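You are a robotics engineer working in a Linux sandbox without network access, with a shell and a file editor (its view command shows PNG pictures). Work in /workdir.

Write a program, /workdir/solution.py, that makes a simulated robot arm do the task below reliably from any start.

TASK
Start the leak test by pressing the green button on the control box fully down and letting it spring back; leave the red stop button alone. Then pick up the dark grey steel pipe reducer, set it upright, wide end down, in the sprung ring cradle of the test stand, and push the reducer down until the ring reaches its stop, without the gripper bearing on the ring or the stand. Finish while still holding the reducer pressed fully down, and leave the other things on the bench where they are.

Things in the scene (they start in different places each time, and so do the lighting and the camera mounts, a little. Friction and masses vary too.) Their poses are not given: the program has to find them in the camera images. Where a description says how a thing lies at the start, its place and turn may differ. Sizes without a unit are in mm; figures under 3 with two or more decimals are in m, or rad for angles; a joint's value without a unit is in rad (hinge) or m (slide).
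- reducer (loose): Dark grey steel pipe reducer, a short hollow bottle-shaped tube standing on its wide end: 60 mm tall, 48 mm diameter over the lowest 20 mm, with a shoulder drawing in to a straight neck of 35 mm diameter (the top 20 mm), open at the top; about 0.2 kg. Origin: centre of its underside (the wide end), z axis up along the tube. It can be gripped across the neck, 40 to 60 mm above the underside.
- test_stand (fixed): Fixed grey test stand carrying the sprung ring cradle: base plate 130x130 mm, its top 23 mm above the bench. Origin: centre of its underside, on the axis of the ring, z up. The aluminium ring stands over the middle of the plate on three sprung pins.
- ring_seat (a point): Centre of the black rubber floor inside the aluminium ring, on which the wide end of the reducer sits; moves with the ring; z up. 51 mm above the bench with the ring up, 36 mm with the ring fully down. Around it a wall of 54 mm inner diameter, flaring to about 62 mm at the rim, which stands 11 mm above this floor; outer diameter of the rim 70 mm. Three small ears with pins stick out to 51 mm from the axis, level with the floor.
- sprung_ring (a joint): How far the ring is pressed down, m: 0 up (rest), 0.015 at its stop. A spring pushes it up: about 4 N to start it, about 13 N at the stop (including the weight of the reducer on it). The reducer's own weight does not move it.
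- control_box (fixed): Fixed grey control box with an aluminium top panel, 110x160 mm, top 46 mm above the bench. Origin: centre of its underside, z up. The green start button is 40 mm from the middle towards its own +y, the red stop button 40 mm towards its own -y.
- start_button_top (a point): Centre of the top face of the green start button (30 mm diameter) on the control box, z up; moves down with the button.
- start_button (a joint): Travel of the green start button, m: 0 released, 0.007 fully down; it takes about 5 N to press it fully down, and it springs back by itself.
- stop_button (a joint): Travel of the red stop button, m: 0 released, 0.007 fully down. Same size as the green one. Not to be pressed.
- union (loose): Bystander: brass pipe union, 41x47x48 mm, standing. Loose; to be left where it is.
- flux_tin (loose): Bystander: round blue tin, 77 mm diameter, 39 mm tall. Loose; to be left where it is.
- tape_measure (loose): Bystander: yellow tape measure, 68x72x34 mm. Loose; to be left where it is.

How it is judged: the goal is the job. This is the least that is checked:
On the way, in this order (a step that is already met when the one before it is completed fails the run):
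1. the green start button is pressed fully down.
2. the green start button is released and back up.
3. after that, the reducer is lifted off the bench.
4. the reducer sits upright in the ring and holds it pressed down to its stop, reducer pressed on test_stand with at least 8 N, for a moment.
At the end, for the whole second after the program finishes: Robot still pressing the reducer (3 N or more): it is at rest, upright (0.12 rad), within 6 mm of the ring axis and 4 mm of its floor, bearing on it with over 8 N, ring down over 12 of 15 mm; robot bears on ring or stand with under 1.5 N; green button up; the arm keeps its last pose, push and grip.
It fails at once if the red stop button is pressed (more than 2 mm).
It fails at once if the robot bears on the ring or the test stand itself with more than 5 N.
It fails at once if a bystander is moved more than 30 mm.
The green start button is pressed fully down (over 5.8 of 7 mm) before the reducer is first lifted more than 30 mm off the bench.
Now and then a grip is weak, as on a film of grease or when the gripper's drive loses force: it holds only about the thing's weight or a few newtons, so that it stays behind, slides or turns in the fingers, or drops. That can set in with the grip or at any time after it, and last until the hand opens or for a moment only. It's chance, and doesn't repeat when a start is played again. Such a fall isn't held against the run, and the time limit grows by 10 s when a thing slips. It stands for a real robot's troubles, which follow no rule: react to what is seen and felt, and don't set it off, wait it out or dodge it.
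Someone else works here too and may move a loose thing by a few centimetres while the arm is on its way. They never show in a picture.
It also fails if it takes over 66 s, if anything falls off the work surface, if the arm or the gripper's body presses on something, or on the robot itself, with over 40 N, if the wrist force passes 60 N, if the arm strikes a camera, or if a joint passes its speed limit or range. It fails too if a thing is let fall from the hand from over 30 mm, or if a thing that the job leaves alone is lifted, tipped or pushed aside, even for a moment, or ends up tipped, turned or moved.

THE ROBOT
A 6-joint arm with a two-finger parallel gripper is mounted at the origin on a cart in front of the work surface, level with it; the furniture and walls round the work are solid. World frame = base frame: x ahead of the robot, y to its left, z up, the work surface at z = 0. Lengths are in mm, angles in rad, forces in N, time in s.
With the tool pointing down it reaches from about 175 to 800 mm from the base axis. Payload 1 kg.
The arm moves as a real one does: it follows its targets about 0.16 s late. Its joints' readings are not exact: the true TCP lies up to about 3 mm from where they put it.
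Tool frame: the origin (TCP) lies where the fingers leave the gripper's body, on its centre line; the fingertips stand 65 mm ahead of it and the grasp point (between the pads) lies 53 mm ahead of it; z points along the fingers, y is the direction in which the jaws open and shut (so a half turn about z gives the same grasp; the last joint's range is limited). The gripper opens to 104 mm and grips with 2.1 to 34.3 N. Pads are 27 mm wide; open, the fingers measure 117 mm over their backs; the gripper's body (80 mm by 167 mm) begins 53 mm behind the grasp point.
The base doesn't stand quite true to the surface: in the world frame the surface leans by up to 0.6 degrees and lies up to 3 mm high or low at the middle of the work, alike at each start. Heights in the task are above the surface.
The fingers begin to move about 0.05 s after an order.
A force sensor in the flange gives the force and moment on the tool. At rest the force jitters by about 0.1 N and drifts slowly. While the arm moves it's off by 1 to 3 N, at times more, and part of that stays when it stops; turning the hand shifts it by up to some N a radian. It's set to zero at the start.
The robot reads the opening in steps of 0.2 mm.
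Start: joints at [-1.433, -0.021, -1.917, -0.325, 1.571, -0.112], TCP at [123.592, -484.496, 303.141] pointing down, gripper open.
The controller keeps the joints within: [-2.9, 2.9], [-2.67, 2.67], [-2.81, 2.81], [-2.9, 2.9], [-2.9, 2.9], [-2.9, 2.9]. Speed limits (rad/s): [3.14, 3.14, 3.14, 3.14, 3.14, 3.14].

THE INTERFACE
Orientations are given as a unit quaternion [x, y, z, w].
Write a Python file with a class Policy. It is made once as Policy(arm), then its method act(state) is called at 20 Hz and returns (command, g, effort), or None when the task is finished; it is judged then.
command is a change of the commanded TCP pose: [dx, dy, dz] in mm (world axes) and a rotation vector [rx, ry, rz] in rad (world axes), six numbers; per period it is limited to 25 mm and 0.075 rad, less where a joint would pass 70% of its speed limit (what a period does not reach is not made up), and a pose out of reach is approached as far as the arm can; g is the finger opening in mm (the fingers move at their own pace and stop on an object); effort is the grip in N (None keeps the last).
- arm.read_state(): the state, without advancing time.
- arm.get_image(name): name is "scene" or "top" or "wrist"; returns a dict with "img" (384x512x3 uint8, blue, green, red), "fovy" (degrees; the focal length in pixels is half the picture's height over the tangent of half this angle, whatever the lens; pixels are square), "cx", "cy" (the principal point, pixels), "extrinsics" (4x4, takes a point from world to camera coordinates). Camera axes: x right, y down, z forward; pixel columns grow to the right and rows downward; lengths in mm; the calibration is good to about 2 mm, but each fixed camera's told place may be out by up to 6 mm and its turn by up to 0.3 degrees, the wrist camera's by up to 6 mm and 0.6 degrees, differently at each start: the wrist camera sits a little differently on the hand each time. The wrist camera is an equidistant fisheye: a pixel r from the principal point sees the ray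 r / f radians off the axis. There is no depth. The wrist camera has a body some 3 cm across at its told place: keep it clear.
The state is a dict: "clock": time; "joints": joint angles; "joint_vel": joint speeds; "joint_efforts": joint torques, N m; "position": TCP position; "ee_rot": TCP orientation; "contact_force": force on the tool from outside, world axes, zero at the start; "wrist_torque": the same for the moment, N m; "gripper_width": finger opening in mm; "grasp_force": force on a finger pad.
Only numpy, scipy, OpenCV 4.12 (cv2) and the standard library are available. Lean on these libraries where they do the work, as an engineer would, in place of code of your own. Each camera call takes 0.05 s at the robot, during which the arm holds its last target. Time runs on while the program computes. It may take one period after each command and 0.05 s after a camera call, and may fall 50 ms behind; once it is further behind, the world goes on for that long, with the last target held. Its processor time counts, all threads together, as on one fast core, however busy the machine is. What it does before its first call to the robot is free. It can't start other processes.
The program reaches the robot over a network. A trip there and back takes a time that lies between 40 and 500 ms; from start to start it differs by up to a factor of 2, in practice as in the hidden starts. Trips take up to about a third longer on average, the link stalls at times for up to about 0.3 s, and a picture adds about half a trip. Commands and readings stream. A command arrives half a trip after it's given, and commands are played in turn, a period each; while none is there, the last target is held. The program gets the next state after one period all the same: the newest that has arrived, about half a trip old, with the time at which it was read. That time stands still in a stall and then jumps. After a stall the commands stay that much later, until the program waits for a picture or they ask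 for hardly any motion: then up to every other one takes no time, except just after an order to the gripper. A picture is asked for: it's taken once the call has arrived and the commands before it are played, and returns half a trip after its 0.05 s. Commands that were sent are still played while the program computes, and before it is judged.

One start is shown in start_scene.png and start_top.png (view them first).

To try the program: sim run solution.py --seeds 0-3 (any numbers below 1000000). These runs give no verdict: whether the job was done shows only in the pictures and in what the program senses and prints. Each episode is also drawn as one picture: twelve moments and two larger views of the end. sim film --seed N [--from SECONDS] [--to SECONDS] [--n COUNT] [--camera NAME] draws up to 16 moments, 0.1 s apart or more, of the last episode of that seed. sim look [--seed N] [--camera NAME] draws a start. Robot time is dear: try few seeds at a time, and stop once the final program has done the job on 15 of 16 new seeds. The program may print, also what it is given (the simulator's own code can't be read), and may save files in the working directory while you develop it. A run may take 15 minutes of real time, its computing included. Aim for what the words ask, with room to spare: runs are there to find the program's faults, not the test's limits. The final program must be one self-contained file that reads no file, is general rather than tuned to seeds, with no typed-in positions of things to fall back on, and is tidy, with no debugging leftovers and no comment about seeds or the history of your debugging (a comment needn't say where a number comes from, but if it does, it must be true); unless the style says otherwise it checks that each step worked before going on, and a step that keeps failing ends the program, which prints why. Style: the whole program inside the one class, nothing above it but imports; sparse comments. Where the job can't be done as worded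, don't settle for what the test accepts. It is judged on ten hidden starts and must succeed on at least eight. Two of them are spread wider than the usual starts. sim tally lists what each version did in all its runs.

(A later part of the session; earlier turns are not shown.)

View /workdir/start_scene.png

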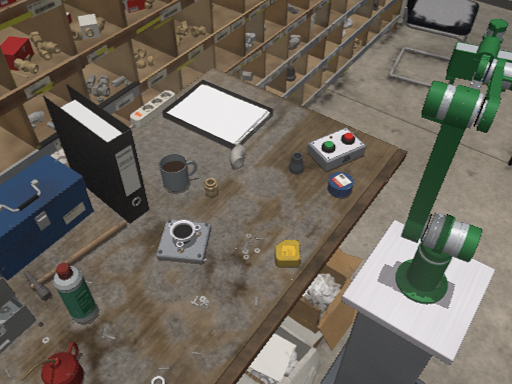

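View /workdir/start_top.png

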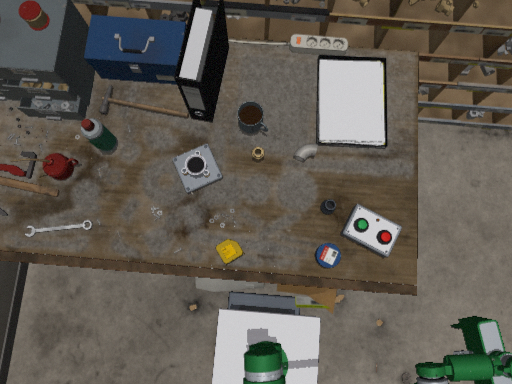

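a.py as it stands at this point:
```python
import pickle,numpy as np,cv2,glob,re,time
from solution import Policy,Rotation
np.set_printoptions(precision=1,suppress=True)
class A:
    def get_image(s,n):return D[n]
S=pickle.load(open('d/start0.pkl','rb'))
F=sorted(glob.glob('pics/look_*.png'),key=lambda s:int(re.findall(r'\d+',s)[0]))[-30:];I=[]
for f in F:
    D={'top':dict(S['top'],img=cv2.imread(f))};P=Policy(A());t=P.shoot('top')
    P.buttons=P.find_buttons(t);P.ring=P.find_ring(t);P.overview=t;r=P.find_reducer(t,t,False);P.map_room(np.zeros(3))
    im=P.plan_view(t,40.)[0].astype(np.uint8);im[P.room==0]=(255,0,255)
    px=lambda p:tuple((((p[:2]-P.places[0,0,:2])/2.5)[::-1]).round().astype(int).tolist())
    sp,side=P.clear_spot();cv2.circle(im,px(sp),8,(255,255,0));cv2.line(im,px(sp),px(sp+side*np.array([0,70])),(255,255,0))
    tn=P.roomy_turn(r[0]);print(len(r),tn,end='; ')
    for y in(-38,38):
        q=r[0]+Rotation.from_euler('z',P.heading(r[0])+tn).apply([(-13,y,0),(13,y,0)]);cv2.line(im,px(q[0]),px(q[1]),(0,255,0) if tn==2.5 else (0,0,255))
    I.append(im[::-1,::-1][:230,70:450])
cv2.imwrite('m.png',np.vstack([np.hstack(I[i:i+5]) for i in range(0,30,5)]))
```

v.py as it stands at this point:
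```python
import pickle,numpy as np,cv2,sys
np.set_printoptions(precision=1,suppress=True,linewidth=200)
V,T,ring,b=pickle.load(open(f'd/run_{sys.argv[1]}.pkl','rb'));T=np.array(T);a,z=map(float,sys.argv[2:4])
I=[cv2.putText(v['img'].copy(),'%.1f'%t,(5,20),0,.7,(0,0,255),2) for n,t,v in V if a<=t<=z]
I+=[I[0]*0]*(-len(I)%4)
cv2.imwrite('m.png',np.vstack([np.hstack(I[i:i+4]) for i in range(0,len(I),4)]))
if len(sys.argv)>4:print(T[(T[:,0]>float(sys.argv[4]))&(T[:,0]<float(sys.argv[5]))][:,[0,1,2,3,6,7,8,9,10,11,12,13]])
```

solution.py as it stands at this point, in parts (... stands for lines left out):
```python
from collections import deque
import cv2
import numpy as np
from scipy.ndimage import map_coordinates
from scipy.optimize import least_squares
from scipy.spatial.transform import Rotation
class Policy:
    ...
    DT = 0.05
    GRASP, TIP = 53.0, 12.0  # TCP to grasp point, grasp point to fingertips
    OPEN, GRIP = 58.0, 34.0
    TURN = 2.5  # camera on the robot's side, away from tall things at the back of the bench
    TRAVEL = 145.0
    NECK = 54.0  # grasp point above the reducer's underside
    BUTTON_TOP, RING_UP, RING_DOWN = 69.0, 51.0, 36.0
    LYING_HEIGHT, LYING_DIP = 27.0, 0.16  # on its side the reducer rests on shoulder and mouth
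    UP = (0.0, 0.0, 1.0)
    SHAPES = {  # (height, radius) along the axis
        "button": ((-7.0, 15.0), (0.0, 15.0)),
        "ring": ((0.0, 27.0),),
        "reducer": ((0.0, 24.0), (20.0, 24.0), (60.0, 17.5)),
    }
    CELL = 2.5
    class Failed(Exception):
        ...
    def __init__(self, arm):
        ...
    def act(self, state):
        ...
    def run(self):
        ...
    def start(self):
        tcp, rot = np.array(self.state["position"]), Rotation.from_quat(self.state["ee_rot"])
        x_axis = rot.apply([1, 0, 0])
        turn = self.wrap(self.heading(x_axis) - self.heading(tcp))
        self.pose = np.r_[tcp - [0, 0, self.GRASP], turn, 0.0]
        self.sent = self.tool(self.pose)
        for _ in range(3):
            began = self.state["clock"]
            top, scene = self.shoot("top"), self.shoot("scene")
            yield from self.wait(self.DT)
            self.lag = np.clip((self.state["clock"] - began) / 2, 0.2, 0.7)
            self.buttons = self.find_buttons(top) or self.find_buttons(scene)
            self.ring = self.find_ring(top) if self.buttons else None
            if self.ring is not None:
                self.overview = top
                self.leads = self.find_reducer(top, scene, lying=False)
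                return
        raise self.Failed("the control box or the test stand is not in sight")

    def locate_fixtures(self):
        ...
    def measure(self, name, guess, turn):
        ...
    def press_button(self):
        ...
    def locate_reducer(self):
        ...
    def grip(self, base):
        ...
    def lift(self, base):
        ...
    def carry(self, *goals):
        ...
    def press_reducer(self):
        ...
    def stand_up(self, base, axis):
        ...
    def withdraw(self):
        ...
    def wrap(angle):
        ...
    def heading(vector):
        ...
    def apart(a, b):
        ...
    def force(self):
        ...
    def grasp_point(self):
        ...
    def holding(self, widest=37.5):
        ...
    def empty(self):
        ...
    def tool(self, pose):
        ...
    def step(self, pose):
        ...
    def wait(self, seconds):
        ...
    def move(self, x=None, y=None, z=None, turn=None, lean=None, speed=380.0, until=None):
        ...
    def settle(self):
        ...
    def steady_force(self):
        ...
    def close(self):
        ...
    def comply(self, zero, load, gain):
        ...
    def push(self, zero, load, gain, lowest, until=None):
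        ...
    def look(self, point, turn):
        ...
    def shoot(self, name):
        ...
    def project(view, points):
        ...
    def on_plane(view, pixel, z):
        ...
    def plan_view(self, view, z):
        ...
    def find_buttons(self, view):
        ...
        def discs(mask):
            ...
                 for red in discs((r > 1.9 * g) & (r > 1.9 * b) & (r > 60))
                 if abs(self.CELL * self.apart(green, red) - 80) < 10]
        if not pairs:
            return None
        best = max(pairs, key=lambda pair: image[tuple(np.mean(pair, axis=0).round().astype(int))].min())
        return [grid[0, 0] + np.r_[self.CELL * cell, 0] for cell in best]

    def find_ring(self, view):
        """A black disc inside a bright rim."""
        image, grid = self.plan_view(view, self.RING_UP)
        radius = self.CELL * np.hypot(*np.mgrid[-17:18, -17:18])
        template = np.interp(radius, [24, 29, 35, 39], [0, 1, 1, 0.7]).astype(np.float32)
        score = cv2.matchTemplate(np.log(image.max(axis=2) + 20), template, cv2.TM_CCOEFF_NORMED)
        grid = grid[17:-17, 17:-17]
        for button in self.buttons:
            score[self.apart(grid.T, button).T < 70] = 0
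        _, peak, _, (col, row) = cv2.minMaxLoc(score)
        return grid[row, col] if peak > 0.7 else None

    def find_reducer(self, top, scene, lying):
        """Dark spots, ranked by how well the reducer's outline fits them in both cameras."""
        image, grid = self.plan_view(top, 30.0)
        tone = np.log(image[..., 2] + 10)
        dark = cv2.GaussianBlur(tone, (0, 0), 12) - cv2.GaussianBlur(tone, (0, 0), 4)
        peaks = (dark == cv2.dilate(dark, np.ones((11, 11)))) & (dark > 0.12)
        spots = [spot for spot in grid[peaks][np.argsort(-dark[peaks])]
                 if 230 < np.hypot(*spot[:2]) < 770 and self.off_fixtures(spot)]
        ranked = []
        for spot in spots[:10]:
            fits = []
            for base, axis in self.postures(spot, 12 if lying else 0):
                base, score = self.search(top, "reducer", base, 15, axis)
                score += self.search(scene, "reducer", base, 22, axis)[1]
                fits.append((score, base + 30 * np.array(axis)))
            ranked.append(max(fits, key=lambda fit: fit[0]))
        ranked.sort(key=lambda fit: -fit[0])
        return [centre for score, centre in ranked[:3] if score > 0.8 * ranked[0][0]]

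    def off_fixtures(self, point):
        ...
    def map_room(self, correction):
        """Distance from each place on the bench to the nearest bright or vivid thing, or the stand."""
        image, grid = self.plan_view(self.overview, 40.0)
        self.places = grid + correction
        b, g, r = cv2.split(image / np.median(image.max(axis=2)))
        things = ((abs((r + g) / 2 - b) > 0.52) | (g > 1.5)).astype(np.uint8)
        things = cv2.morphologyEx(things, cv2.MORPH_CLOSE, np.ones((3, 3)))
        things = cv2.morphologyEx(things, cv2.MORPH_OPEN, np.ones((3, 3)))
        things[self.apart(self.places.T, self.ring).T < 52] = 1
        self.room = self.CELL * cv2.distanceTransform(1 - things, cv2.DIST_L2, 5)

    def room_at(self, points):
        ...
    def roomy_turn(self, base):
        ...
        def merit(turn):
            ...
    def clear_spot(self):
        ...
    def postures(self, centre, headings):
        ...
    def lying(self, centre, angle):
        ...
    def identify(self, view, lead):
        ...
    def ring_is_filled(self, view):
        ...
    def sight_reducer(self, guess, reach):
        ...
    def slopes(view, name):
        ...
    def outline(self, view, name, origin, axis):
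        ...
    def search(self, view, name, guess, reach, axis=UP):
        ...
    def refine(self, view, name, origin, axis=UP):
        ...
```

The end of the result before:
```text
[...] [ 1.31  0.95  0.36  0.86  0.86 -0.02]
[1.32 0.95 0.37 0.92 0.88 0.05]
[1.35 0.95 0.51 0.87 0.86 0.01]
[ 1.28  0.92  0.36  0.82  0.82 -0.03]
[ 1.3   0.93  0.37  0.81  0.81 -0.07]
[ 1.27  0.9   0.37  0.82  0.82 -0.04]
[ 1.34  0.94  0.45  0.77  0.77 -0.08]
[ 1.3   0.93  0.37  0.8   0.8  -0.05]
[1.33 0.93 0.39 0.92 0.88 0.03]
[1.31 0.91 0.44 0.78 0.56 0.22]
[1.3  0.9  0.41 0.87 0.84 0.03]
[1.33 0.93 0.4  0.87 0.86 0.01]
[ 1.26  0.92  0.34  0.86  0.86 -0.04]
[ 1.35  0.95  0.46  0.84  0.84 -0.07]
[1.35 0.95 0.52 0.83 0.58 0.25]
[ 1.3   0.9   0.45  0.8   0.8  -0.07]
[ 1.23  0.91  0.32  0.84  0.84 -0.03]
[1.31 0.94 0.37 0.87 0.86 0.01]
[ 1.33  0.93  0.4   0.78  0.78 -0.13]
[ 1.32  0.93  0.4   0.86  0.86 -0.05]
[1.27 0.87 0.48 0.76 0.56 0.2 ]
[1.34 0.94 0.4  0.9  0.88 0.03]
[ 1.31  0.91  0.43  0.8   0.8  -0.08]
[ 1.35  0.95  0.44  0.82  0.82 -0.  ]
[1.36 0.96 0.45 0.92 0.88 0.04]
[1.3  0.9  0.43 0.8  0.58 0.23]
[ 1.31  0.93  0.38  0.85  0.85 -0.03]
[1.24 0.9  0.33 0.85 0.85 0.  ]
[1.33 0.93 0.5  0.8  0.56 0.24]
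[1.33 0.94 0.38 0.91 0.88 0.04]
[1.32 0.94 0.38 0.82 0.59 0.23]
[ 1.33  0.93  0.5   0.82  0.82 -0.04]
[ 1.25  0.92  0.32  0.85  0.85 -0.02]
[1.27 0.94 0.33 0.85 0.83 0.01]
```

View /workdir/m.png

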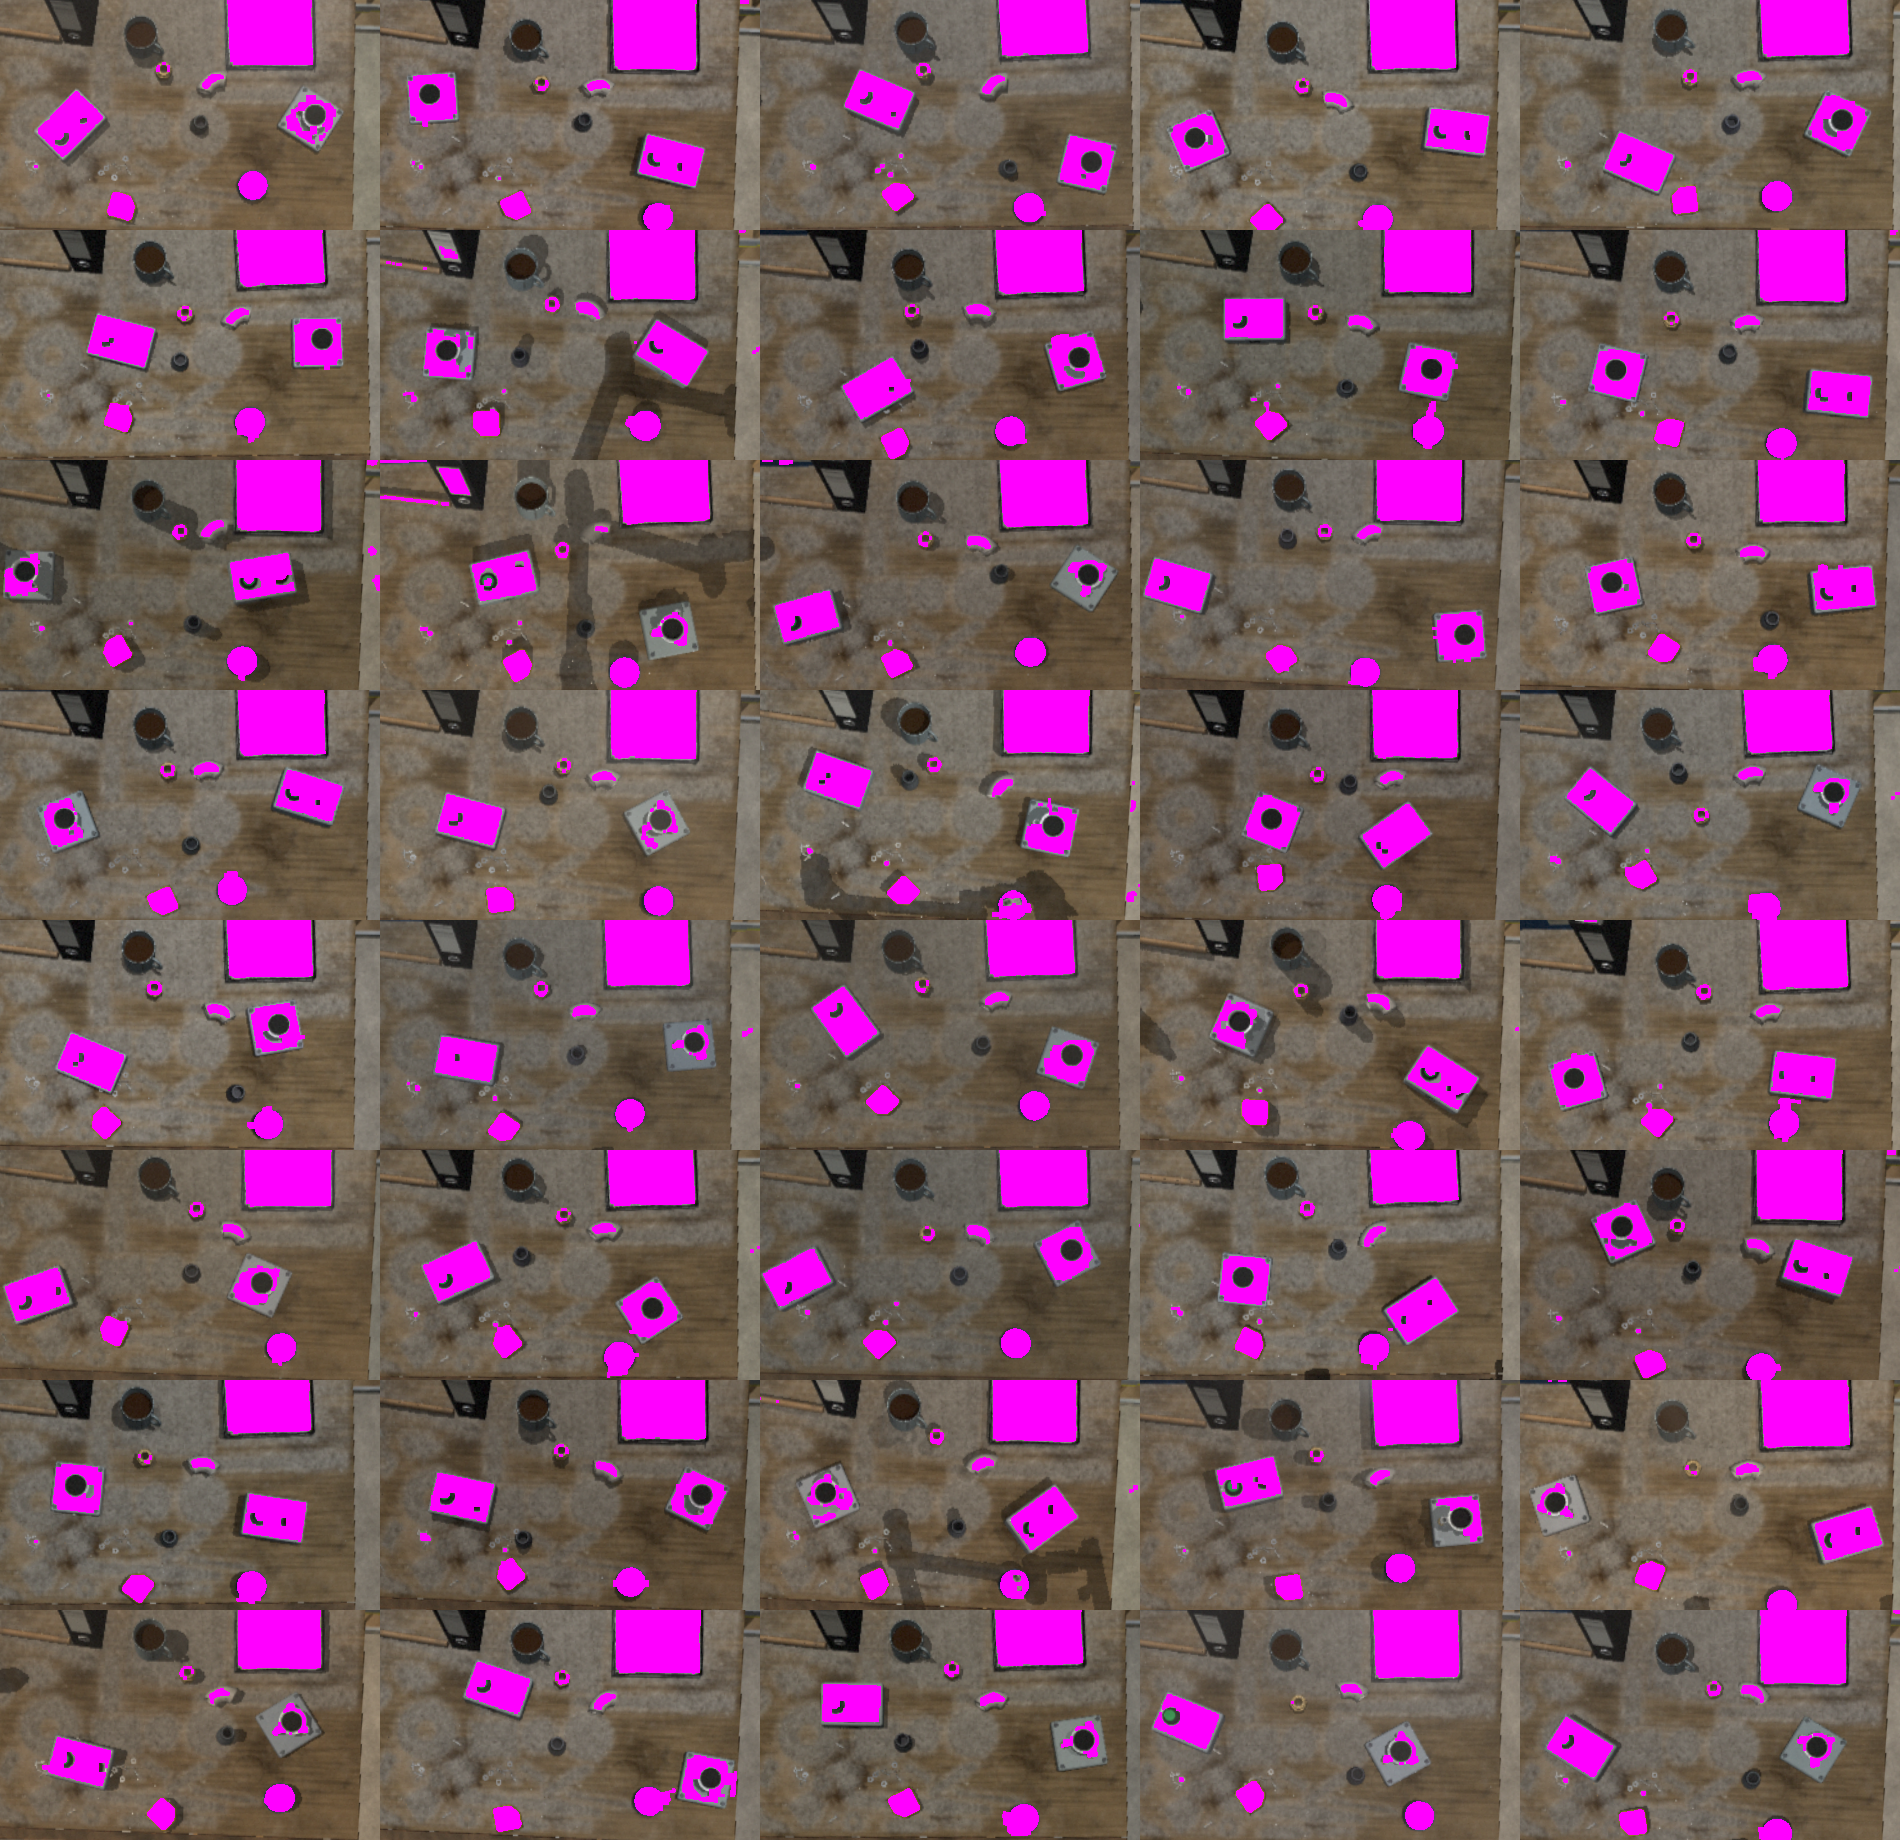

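```bash
cd /workdir; python3 - <<'E'
s=open('solution.py').read()
def rep(a,b):
    global s
    assert a in s,a
    s=s.replace(a,b)
a=s.index("    def find_ring");b=s.index("    def find_reducer")
s=s[:a]+'''    def ring_scores(self, view):
        """How much each place looks like a black disc inside a bright rim."""
        image, grid = self.plan_view(view, self.RING_UP)
        tone = np.log(image.max(axis=2) + 20)
        radius = self.CELL * np.hypot(*np.mgrid[-17:18, -17:18])
        template = np.interp(radius, [24, 29, 35, 39], [0, 1, 1, 0.7]).astype(np.float32)
        rim = (abs(radius - 32) < 3).astype(np.float32)
        brightness = cv2.matchTemplate(tone - np.median(tone), rim / rim.sum(), cv2.TM_CCORR)
        score = cv2.matchTemplate(tone, template, cv2.TM_CCOEFF_NORMED) + np.clip(brightness, 0, 0.4)
        grid = grid[17:-17, 17:-17]
        for button in self.buttons:
            score[self.apart(grid.T, button).T < 70] = 0
        return score, grid

    def find_ring(self, top, scene):
        score, grid = self.ring_scores(top)
        score += cv2.dilate(self.ring_scores(scene)[0], np.ones((19, 19)))
        _, peak, _, (col, row) = cv2.minMaxLoc(score)
        return grid[row, col] if peak > 1.3 else None

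'''+s[b:]
rep("self.find_ring(top)","self.find_ring(top, scene)")
rep("""        things = ((abs((r + g) / 2 - b) > 0.52) | (g > 1.5)).astype(np.uint8)
        things = cv2.morphologyEx(things, cv2.MORPH_CLOSE, np.ones((3, 3)))
""","""        yellow = (r + g) / 2 - b
        things = ((yellow - cv2.blur(yellow, (31, 31)) > 0.15) | (b - r > 0.25) | (g > 1.3)).astype(np.uint8)
        things = cv2.morphologyEx(things, cv2.MORPH_CLOSE, np.ones((5, 5)))
""")
open('solution.py','w').write(s)
E
cat > a.py <<'E'
import pickle,numpy as np,cv2,glob,re,time
from solution import Policy
np.set_printoptions(precision=2,suppress=True)
class A:
    def get_image(s,n):return D[n]
for f in glob.glob('d/run*'):
    V,T,ring,b=pickle.load(open(f,'rb'));D={'top':V[0][2],'scene':V[1][2]}
    P=Policy(A());t,s=P.shoot('top'),P.shoot('scene')
    P.buttons=P.find_buttons(t);P.ring=P.find_ring(t,s);P.overview=t;P.map_room(np.zeros(3))
    sc,g=P.ring_scores(t);sc+=cv2.dilate(P.ring_scores(s)[0],np.ones((19,19)))
    r=P.find_reducer(t,s,False)
    print(f,P.ring-ring,sc.max(),sc[P.apart(g.T,ring).T>50].max(),r,P.roomy_turn(r[0]),P.clear_spot())
E
python3 a.py
cat > drop2.txt <<'E'

Logged=Policy
class Policy(Logged):
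    n=None;count=0
    def press_reducer(s):
        s.count+=1
        if s.count==1:s.n=0;s.at=[2,45,85][int(abs(s.ring[1]))%3];print('let go at tick',s.at)
        return (yield from super().press_reducer())
    def act(s,st):
        r=super().act(st)
        if s.n is not None and r is not None:
            s.n+=1
            if s.at<=s.n<s.at+3:return r[0],45.0,r[2]
            if s.at==85 and s.count==1 and s.n>60 and r[1]==0 and s.n<200:return r[0],r[1],3.0
        return r
E
cat solution.py hook.txt drop2.txt > devdrop.py; sim run devdrop.py --seeds 117,113,129 | grep -v steady
```

```text
d/run_487_178.pkl [-0.11  3.56  0.  ] 2.6439571 1.5702492 [array([ 615.39, -169.17,   30.  ])] 2.5 (array([500. , -12.5]), -1.0)
d/run_630_339.pkl [-3.25  8.45  0.  ] 2.4956512 1.4259024 [array([480. ,  97.5,  30. ])] 2.5 (array([517.5,  42.5]), -1.0)
d/run_582_277.pkl [-2.81 -2.14  0.  ] 2.522952 1.3727818 [array([456.7 ,  73.28,  30.  ])] 2.5 (array([515. , -12.5]), 1.0)
d/run_398_-353.pkl [-6.28  0.91  0.  ] 2.5581017 1.4573482 [array([ 496.76, -102.46,   30.  ])] 2.5 (array([485. ,  52.5]), -1.0)
d/run_497_371.pkl [2.35 3.17 0.  ] 2.632481 1.4610629 [array([464.71,  34.79,  30.  ])] 2.5 (array([525.,  45.]), 1.0)
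d/run_445_-294.pkl [-0.77  1.71  0.  ] 2.3961384 1.4892428 [array([487.15, -19.04,  30.  ])] 2.5 (array([497.5,  50. ]), -1.0)
d/run_566_-320.pkl [0.83 2.55 0.  ] 2.4999857 1.4141881 [array([480., -45.,  30.])] 2.5 (array([500. ,  -2.5]), -1.0)
seed 117: ran (65.11 s, 0.07 s of it while the program computed)
  peaks (forces smoothed over 0.04 s; joint_speed as a share of its limit): {'wrist_N': 29.73, 'joint_speed': 0.41}; upsets: ['reducer was moved 29 mm at 6.6 s']
  printed:
    8.3 locate_fixtures None @[646.1 345.5 154.3] shift [ 0.9 -2.7 -0.8] lag 0.29
    13.0 push True @[627.8 347.1  71.2] dF [-6.5 -3.4  9.1]
    15.5 press_button None @[627.4 347.1 109.6]
    16.9 identify [643.6 146.5   0. ] 0.00 0.00 1.00 @[650.  117.  115.5]
    18.1 identify [645.6 147.4   0. ] 0.00 0.00 1.00 @[666.1 138.  114.9]
    19.8 sight_reducer [644.8 147.8   0. ] 0.95 @[646.4 146.   84. ]
    22.5 grip True @[646.2 147.1  54.1]
    22.5 sight_reducer [644.1 147.2   0. ] 0.70 @[646.2 147.1  54.1]
    23.5 sight_reducer [644.  146.7   5.9] 0.70 @[644.6 146.5  60. ]
    The reducer did not come up true.
    24.4 lift False @[646.9 147.2  61.5]
    26.7 identify [645.7 146.9   0. ] 0.00 0.00 1.00 @[668.9 135.5 115.4]
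    28.1 sight_reducer [644.8 147.2   0. ] 0.97 @[646.1 146.5  83.9]
    30.8 grip True @[645.9 146.7  54. ]
    30.8 sight_reducer [644.2 146.6   0. ] 0.72 @[645.9 146.7  54. ]
    31.8 sight_reducer [644.  146.2   5.9] 0.70 @[644.3 146.3  59.9]
    The reducer did not come up true.
    32.7 lift False @[646.7 146.8  61.3]
    35.0 identify [645.9 146.4   0. ] 0.00 0.00 1.00 @[668.6 135.1 115.3]
    36.4 sight_reducer [644.8 146.8   0. ] 0.97 @[646.3 145.7  83.9]
    39.1 grip True @[646.  146.2  53.7]
    39.1 sight_reducer [644.3 146.2   0. ] 0.69 @[646.  146.2  53.7]
    40.1 sight_reducer [644.1 145.7   5.9] 0.70 @[644.4 145.7  59.6]
    The reducer did not come up true.
    41.0 lift False @[646.7 146.3  60.9]
    43.3 identify [645.9 145.9   0. ] 0.00 0.00 1.00 @[668.7 134.6 115. ]
    44.6 sight_reducer [645.  146.4   0. ] 0.97 @[646.  148.4  83.8]
    47.4 grip True @[646.1 146.9  53.6]
    47.4 sight_reducer [644.8 146.8   0. ] 0.73 @[646.1 146.9  53.6]
    48.3 sight_reducer [644.5 147.    6. ] 0.73 @[644.4 147.3  59.7]
    49.2 lift True @[646.4 147.4 100.3]
    51.0 carry True @[ 521.3 -246.4  144.8]
    let go at tick 45
    53.5 push False @[ 521.2 -249.1  104.1] dF [-0.  -0.1  3.2]
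    The reducer is not held square on the stop.
    53.5 press_reducer False @[ 521.2 -249.1  104.1] cmd [0. 0.] off [ 0.4  1.6 14.1] w 42.0
    55.6 ring_is_filled True @[ 531.4 -272.2  135.7]
    59.3 grip True @[ 521.  -249.3  104.7]
    62.3 push True @[ 522.3 -250.3   89.5] dF [-12.5   6.3  19.4]
    63.6 press_reducer True @[ 522.1 -250.1   89.5] cmd [-2.3  0.8] off [ 1.2  0.5 -0.5] w 34.3
    Done: the reducer is held down on the stop.
    log 520_-250
seed 113: ran (50.27 s, 0.2 s of it while the program computed)
  peaks (forces smoothed over 0.04 s; joint_speed as a share of its limit): {'wrist_N': 28.41, 'joint_speed': 0.41}
  printed:
    8.2 locate_fixtures None @[549.  431.3 154.3] shift [ 2.  -4.3 -1.2] lag 0.20
    12.6 push True @[519.9 429.5  70.2] dF [-6.7 -5.7  9.7]
    14.9 press_button None @[519.7 429.5 118.6]
    16.6 identify [650.6 111.7   0. ] 0.00 0.00 1.00 @[677.1 101.5 115.9]
    17.9 sight_reducer [652.5 111.2   0. ] 0.95 @[651.1 112.1  84.1]
    20.4 grip True @[651.1 111.6  54.2]
    20.4 sight_reducer [651.8 109.9   0. ] 0.66 @[651.1 111.6  54.2]
    21.2 sight_reducer [650.9 109.5   5.3] 0.64 @[649.2 111.2  59.5]
    22.0 lift True @[651.6 111.6 113.4]
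    24.1 carry True @[ 420.2 -355.5  140.5]
    let go at tick 45
    26.5 push False @[ 420.  -355.   105.4] dF [-0.2  0.5  1.7]
    The reducer is not held square on the stop.
    26.5 press_reducer False @[ 420.  -355.   105.4] cmd [0. 0.] off [ 1.1  0.1 15.4] w 38.8
    28.6 ring_is_filled True @[ 424.6 -379.9  136. ]
    32.4 grip True @[ 419.2 -355.6  105.1]
    36.0 push True @[ 420.7 -356.3   82.4] dF [-9.5  8.7 19.3]
    The reducer is not held square on the stop.
    39.0 press_reducer False @[ 419.7 -355.1   89.2] cmd [-1.4  1.3] off [ 0.7  0.  -0.8] w 34.3
    41.0 ring_is_filled True @[ 423.7 -380.3  136. ]
    44.7 grip True @[ 419.6 -355.2  105. ]
    47.6 push True @[ 421.1 -356.8   89.8] dF [-9.2  7.5 19.6]
    48.9 press_reducer True @[ 421.  -356.7   89.8] cmd [-1.3  1. ] off [ 2.  -1.5 -0.2] w 34.3
    Done: the reducer is held down on the stop.
    log 418_-355
seed 129: ran (37.57 s, 0.05 s of it while the program computed)
  peaks (forces smoothed over 0.04 s; joint_speed as a share of its limit): {'wrist_N': 25.06, 'joint_speed': 0.41}
  printed:
    7.5 locate_fixtures None @[688.5 217.4 136.3] shift [-2.1  2.5  0.7] lag 0.22
    12.5 push True @[ 595.7 -238.1   76.1] dF [-8.   3.2  9.8]
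    14.9 press_button None @[ 595.5 -238.   117.3]
    16.3 identify [573.3  39.6   0. ] 0.00 0.00 1.00 @[587.7  29.6 116.4]
    17.4 sight_reducer [573.2  40.    0. ] 0.84 @[573.8  38.7  84.1]
    20.0 grip True @[573.7  39.6  54. ]
    20.0 sight_reducer [572.6  39.9   0. ] 0.64 @[573.7  39.6  54. ]
    20.8 sight_reducer [572.3  39.7   6.8] 0.64 @[572.4  39.6  60.9]
    21.6 lift True @[574.1  39.4 110.4]
    22.9 carry True @[666.5 224.  140.3]
    let go at tick 45
    25.4 push False @[668.4 223.1 105.1] dF [-0.5  0.   2.1]
    The reducer is not held square on the stop.
    25.4 press_reducer False @[668.4 223.1 105.1] cmd [0. 0.] off [ 0.9 -0.1 15.1] w 42.4
    27.4 ring_is_filled True @[691.7 213.6 136.1]
    31.1 grip True @[667.8 222.9 105. ]
    34.9 push True @[669.8 223.3  89.7] dF [-11.8  -3.1  19.1]
    36.1 press_reducer True @[669.5 223.2  89.7] cmd [-2.5 -0.1] off [ 1.9  0.1 -0.3] w 34.3
    Done: the reducer is held down on the stop.
    log 667_223
seed 113 drawn, picture: /workdir/pics/film_17_113.png
seed 117 drawn, picture: /workdir/pics/film_17_117.png
seed 129 drawn, picture: /workdir/pics/film_17_129.png
3 run
```

```bash
cd /workdir; python3 v.py 418_-355 28 42 32.5 39.2 | awk 'NR%3==0'; cat > a.py <<'E'
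import pickle,numpy as np,cv2,glob,re,time
from solution import Policy
np.set_printoptions(precision=2,suppress=True)
P=Policy(None)
for f in glob.glob('d/run*'):
    V,T,ring,b=pickle.load(open(f,'rb'));T=np.array(T)
    for (n,t,v),(n2,t2,w) in zip(V,V[1:]):
        r=T[np.searchsorted(T[:,0],t)]
        if n=='wrist' and r[12]<36 and r[8]<57 and t2-t<1.5:
            v['slopes']={};w['slopes']={}
            g=np.r_[r[6:8],0];a,s=P.refine(v,'reducer',P.search(v,'reducer',g,12)[0])
            e=(np.linalg.inv(w['extrinsics'])@v['extrinsics']@np.r_[a,1])[:3]
            c,s2=P.refine(w,'reducer',P.search(w,'reducer',e,12)[0]);print(f,t,e[2].round(1),P.apart(c,e).round(2),s,s2)
E
python3 a.py
```

View /workdir/pics/film_17_129.png

```text
 [  32.6  419.  -355.1 ...    1.8   34.3   34. ]
 [  39.1  417.6 -353.9 ...    5.5   34.3   34. ]
d/run_487_178.pkl 19.525 13.9 0.07 0.703125 0.6875
d/run_630_339.pkl 21.125 8.1 0.11 0.65625 0.625
d/run_630_339.pkl 30.425 7.9 0.13 0.671875 0.625
d/run_582_277.pkl 21.2833 8.0 2.1 0.6875 0.71875
d/run_582_277.pkl 28.8417 7.7 0.1 0.6875 0.6875
d/run_582_277.pkl 37.45 7.4 0.21 0.6875 0.6875
d/run_398_-353.pkl 20.6833 14.2 0.12 0.65625 0.65625
d/run_497_371.pkl 21.875 16.4 14.26 0.671875 0.734375
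d/run_497_371.pkl 31.5083 14.4 0.04 0.6875 0.6875
d/run_418_-355.pkl 20.4167 6.7 0.08 0.65625 0.640625
d/run_445_-294.pkl 20.0917 7.9 0.1 0.671875 0.65625
d/run_445_-294.pkl 51.8417 7.9 0.05 0.671875 0.6875
d/run_566_-320.pkl 19.3 14.2 0.01 0.671875 0.671875
d/run_520_-250.pkl 22.525 7.7 0.07 0.703125 0.703125
d/run_520_-250.pkl 30.8083 7.7 0.09 0.71875 0.703125
d/run_520_-250.pkl 39.1083 7.7 0.04 0.703125 0.703125
d/run_520_-250.pkl 47.3583 7.8 0.07 0.71875 0.71875
d/run_667_223.pkl 19.975 7.8 0.14 0.625 0.640625
```

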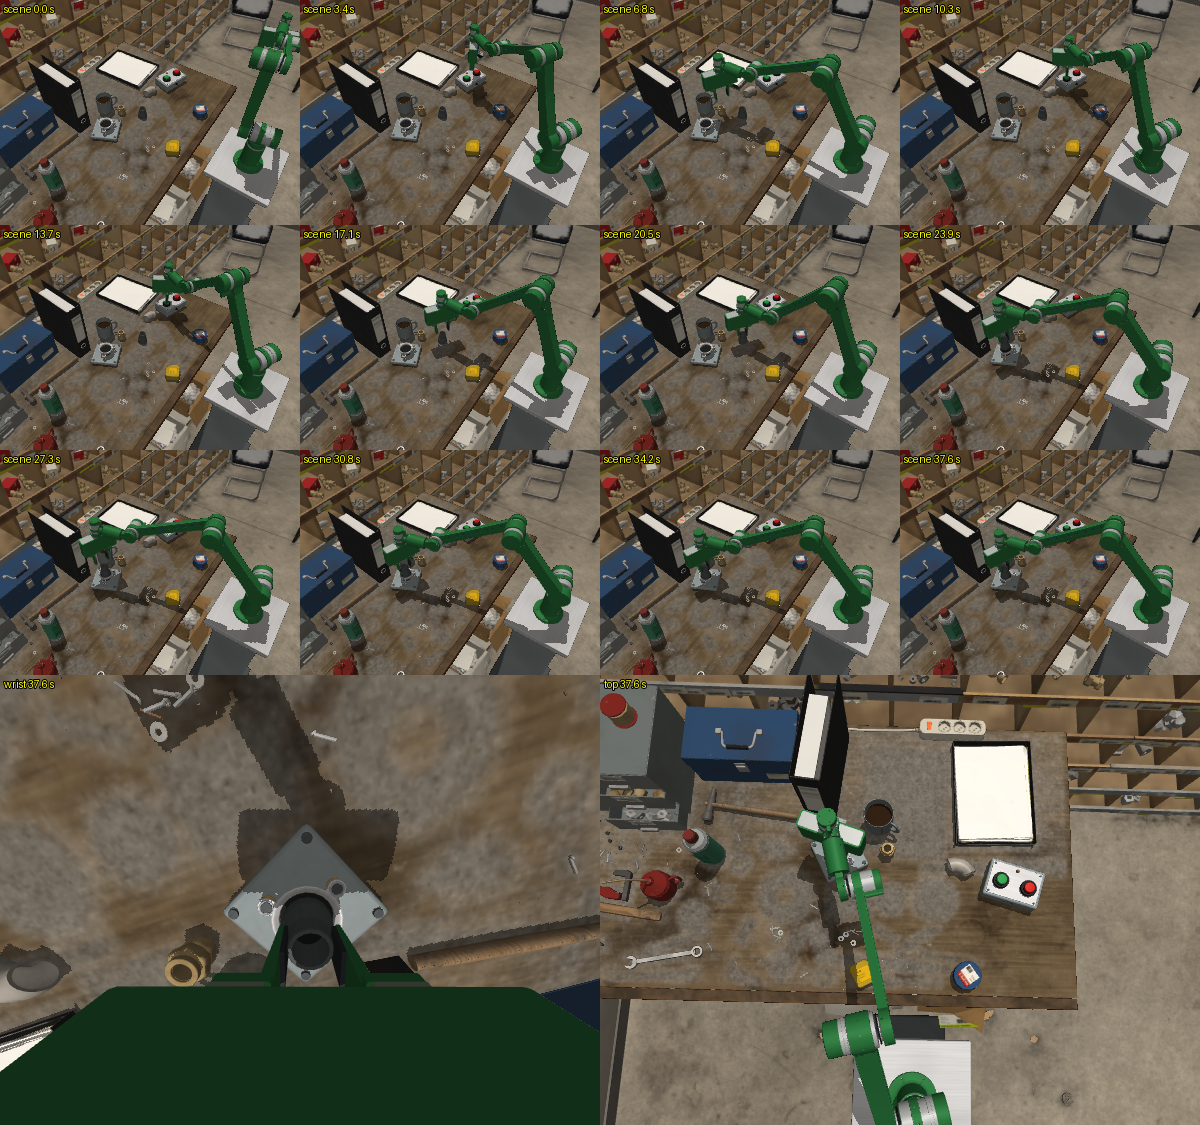

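```bash
cd /workdir; sed -i 's/linewidth=200/linewidth=200,threshold=99999/' v.py; python3 v.py 418_-355 28 42 32.5 39.2 | awk 'NR%3==0'; python3 v.py 520_-250 50 62 59.5 64 | awk 'NR%3==0'
```

```text
 [  32.6  419.  -355.1  105.   419.2 -355.6  105.1   -3.5   -3.3    1.8   34.3   34. ]
 [  32.8  419.  -355.1  105.   419.3 -355.6  105.1   -3.6   -3.     1.7   34.3   34. ]
 [  33.   419.  -355.1  103.2  419.4 -355.5  105.1   -3.4   -3.6    1.8   34.3   34. ]
 [  33.1  419.  -355.1  101.4  419.5 -355.5  104.8   -3.3   -3.1    2.4   34.3   34. ]
 [  33.2  419.  -355.1   99.7  419.6 -355.5  103.5   -3.8   -3.8    2.5   34.3   34. ]
 [  33.4  419.  -355.1   98.   419.6 -355.5  101.9   -3.8   -2.9    4.2   34.3   34. ]
 [  33.5  419.  -355.1   96.5  419.7 -355.6  100.3   -4.2   -2.8    4.8   34.3   34. ]
 [  33.7  419.  -355.1   95.   419.8 -355.6   98.8   -4.3   -2.3    5.7   34.3   34. ]
 [  33.9  419.  -355.1   93.7  419.9 -355.7   97.5   -4.3   -2.3    6.7   34.3   34. ]
 [  34.   419.  -355.1   92.3  420.1 -355.9   96.3   -4.5   -2.1    7.3   34.3   34. ]
 [  34.1  419.  -355.1   91.1  420.2 -356.1   95.3   -4.7   -1.7    7.8   34.3   34. ]
 [  34.3  419.  -355.1   89.8  420.3 -356.1   94.2   -4.3   -1.5    8.1   34.3   34. ]
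 [  34.5  419.  -355.1   88.7  420.4 -356.2   93.1   -4.5   -1.4    9.1   34.3   34. ]
 [  34.6  419.  -355.1   87.6  420.4 -356.2   92.    -5.4   -0.9    9.8   34.3   34. ]
 [  34.8  419.  -355.1   86.5  420.4 -356.2   90.9   -5.7   -0.2    9.9   34.3   34. ]
 [  34.9  419.  -355.1   85.2  420.3 -356.1   89.5   -2.2   -3.9    2.8   34.6   27.1]
 [  35.   419.  -355.1   83.9  420.4 -356.    88.2   -5.    -2.4    7.    34.3   34. ]
 [  35.2  419.  -355.1   82.6  420.4 -356.    87.    -5.5   -1.7    8.4   34.3   34. ]
 [  35.4  419.  -355.1   81.4  420.4 -356.1   85.8   -5.2   -1.2    8.6   34.3   34. ]
 [  35.5  419.  -355.1   80.3  420.4 -356.1   84.6   -5.8   -0.8    9.1   34.3   34. ]
 [  35.6  419.  -355.1   79.2  420.4 -356.1   83.5   -6.3   -0.5   10.2   34.3   34. ]
 [  35.8  419.  -355.1   78.2  420.4 -356.1   82.5   -6.3    0.1   10.9   34.3   34. ]
 [  36.   418.9 -355.    77.7  420.6 -356.3   82.4  -10.9    3.9   17.8   34.3   34. ]
 [  36.1  418.7 -354.8   77.6  420.7 -356.4   82.4  -13.9    6.2   22.2   34.3   34. ]
 [  36.2  418.4 -354.6   77.6  420.7 -356.4   82.4  -14.7    6.5   23.3   34.3   34. ]
 [  36.4  418.2 -354.3   77.7  420.7 -356.4   82.4  -14.4    6.6   24.2   34.3   34. ]
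 [  36.5  417.9 -354.1   77.7  420.7 -356.3   82.3  -14.2    6.4   24.4   34.3   34. ]
 [  36.7  417.7 -353.9   77.8  420.6 -356.3   82.4  -12.9    4.8   22.9   34.3   34. ]
 [  36.9  417.6 -353.9   77.7  420.6 -356.3   82.4  -11.4    3.8   21.1   34.3   34. ]
 [  37.   417.6 -353.9   77.7  420.5 -356.2   82.4  -10.1    2.6   19.7   34.3   34. ]
 [  37.1  417.6 -353.9   77.7  420.5 -356.2   82.4   -9.8    2.1   19.7   34.3   34. ]
 [  37.3  417.6 -353.9   77.7  420.5 -356.2   82.4   -9.6    2.1   19.7   34.3   34. ]
 [  37.5  417.6 -353.9   77.9  420.5 -356.2   82.4   -9.7    2.1   19.6   34.3   34. ]
 [  37.6  417.6 -353.9   78.5  420.5 -356.2   82.4   -9.6    2.1   19.5   34.3   34. ]
 [  37.8  417.6 -353.9   79.4  420.5 -356.2   82.4   -9.     1.4   18.    34.3   34. ]
 [  37.9  417.6 -353.9   80.7  420.5 -356.1   82.5   -6.4   -0.8   14.9   34.3   34. ]
 [  38.   417.6 -353.9   82.2  420.3 -356.    82.5   -2.8   -3.4   10.9   34.3   34. ]
 [  38.2  417.6 -353.9   83.7  420.3 -356.    83.4   -1.8   -4.4   10.2   34.3   34. ]
 [  38.4  417.6 -353.9   85.2  420.3 -355.9   84.7   -1.8   -4.7    9.7   34.3   34. ]
 [  38.5  417.6 -353.9   86.7  420.2 -355.9   86.    -1.1   -5.5    8.5   34.3   34. ]
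 [  38.6  417.6 -353.9   88.2  420.1 -355.6   87.1   -1.3   -6.1    8.2   34.3   34. ]
 [  38.8  417.6 -353.9   89.7  419.9 -355.4   88.2   -1.1   -5.4    7.2   34.3   34. ]
 [  39.   417.6 -353.9   90.7  419.7 -355.1   89.2   -0.8   -5.5    6.6   34.3   34. ]
 [  39.1  417.6 -353.9   90.7  419.4 -354.8   90.2   -0.5   -5.6    5.5   34.3   34. ]
 [  59.6  520.8 -250.6  105.   521.  -249.3  104.7   -6.6    4.8    1.8   34.3   34. ]
 [  59.8  520.8 -250.6  105.   521.  -249.3  104.7   -6.8    5.     2.1   34.3   34. ]
 [  59.9  520.8 -250.6  103.2  521.  -249.3  104.7   -6.9    5.1    2.    34.3   34. ]
 [  60.1  520.8 -250.6  101.4  521.  -249.3  104.7   -7.2    4.8    2.3   34.3   34. ]
 [  60.2  520.8 -250.6   99.7  521.  -249.3  103.7   -7.7    4.7    3.    34.3   34. ]
 [  60.4  520.8 -250.6   98.   521.1 -249.4  102.2   -7.8    5.6    3.7   34.3   34. ]
 [  60.5  520.8 -250.6   96.4  521.3 -249.5  100.8   -8.     5.4    4.5   34.3   34. ]
 [  60.7  520.8 -250.6   94.9  521.4 -249.6   99.2   -7.6    5.2    5.5   34.3   34. ]
 [  60.8  520.8 -250.6   93.4  521.5 -249.7   97.8   -7.7    5.     6.2   34.3   34. ]
 [  61.   520.8 -250.6   92.   521.7 -249.8   96.6   -8.     5.3    6.6   34.3   34. ]
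 [  61.1  520.8 -250.6   90.7  521.8 -249.9   95.4   -8.4    5.2    8.2   34.3   34. ]
 [  61.3  520.8 -250.6   89.5  521.9 -249.9   94.1   -9.5    5.9    8.6   34.3   34. ]
 [  61.4  520.8 -250.6   88.3  521.9 -250.    93.    -9.5    6.5    9.2   34.3   34. ]
 [  61.6  520.8 -250.6   87.2  521.9 -250.    91.8  -10.1    6.8    9.9   34.3   34. ]
 [  61.7  520.8 -250.6   86.2  521.9 -250.    90.8  -10.6    6.6   10.9   34.3   34. ]
 [  61.9  520.7 -250.6   85.2  522.  -250.    89.8  -10.8    6.7   11.1   34.3   34. ]
 [  62.   520.6 -250.6   84.5  522.1 -250.1   89.5  -15.1    8.9   16.1   34.3   34. ]
 [  62.2  520.4 -250.5   84.2  522.2 -250.2   89.5  -17.7   10.4   19.9   34.3   34. ]
 [  62.3  520.1 -250.4   84.1  522.3 -250.3   89.4  -19.9   11.5   22.5   34.3   34. ]
 [  62.5  519.7 -250.3   84.1  522.3 -250.3   89.4  -21.    11.8   23.6   34.3   34. ]
 [  62.6  519.4 -250.1   84.2  522.3 -250.3   89.4  -20.9   12.    24.7   34.3   34.1]
 [  62.8  519.  -250.    84.2  522.3 -250.2   89.4  -20.5   11.9   24.6   34.3   34.1]
 [  62.9  518.7 -249.9   84.3  522.2 -250.2   89.4  -18.5   10.7   23.1   34.3   34.1]
 [  63.1  518.6 -249.8   84.2  522.2 -250.1   89.4  -16.7    9.8   21.8   34.3   34. ]
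 [  63.2  518.6 -249.8   84.2  522.1 -250.1   89.4  -15.     9.    20.4   34.3   34. ]
 [  63.4  518.6 -249.8   84.2  522.1 -250.1   89.5  -14.1    8.6   19.9   34.3   34. ]
 [  63.5  518.6 -249.8   84.2  522.1 -250.1   89.5  -13.9    8.4   19.7   34.3   34. ]
```

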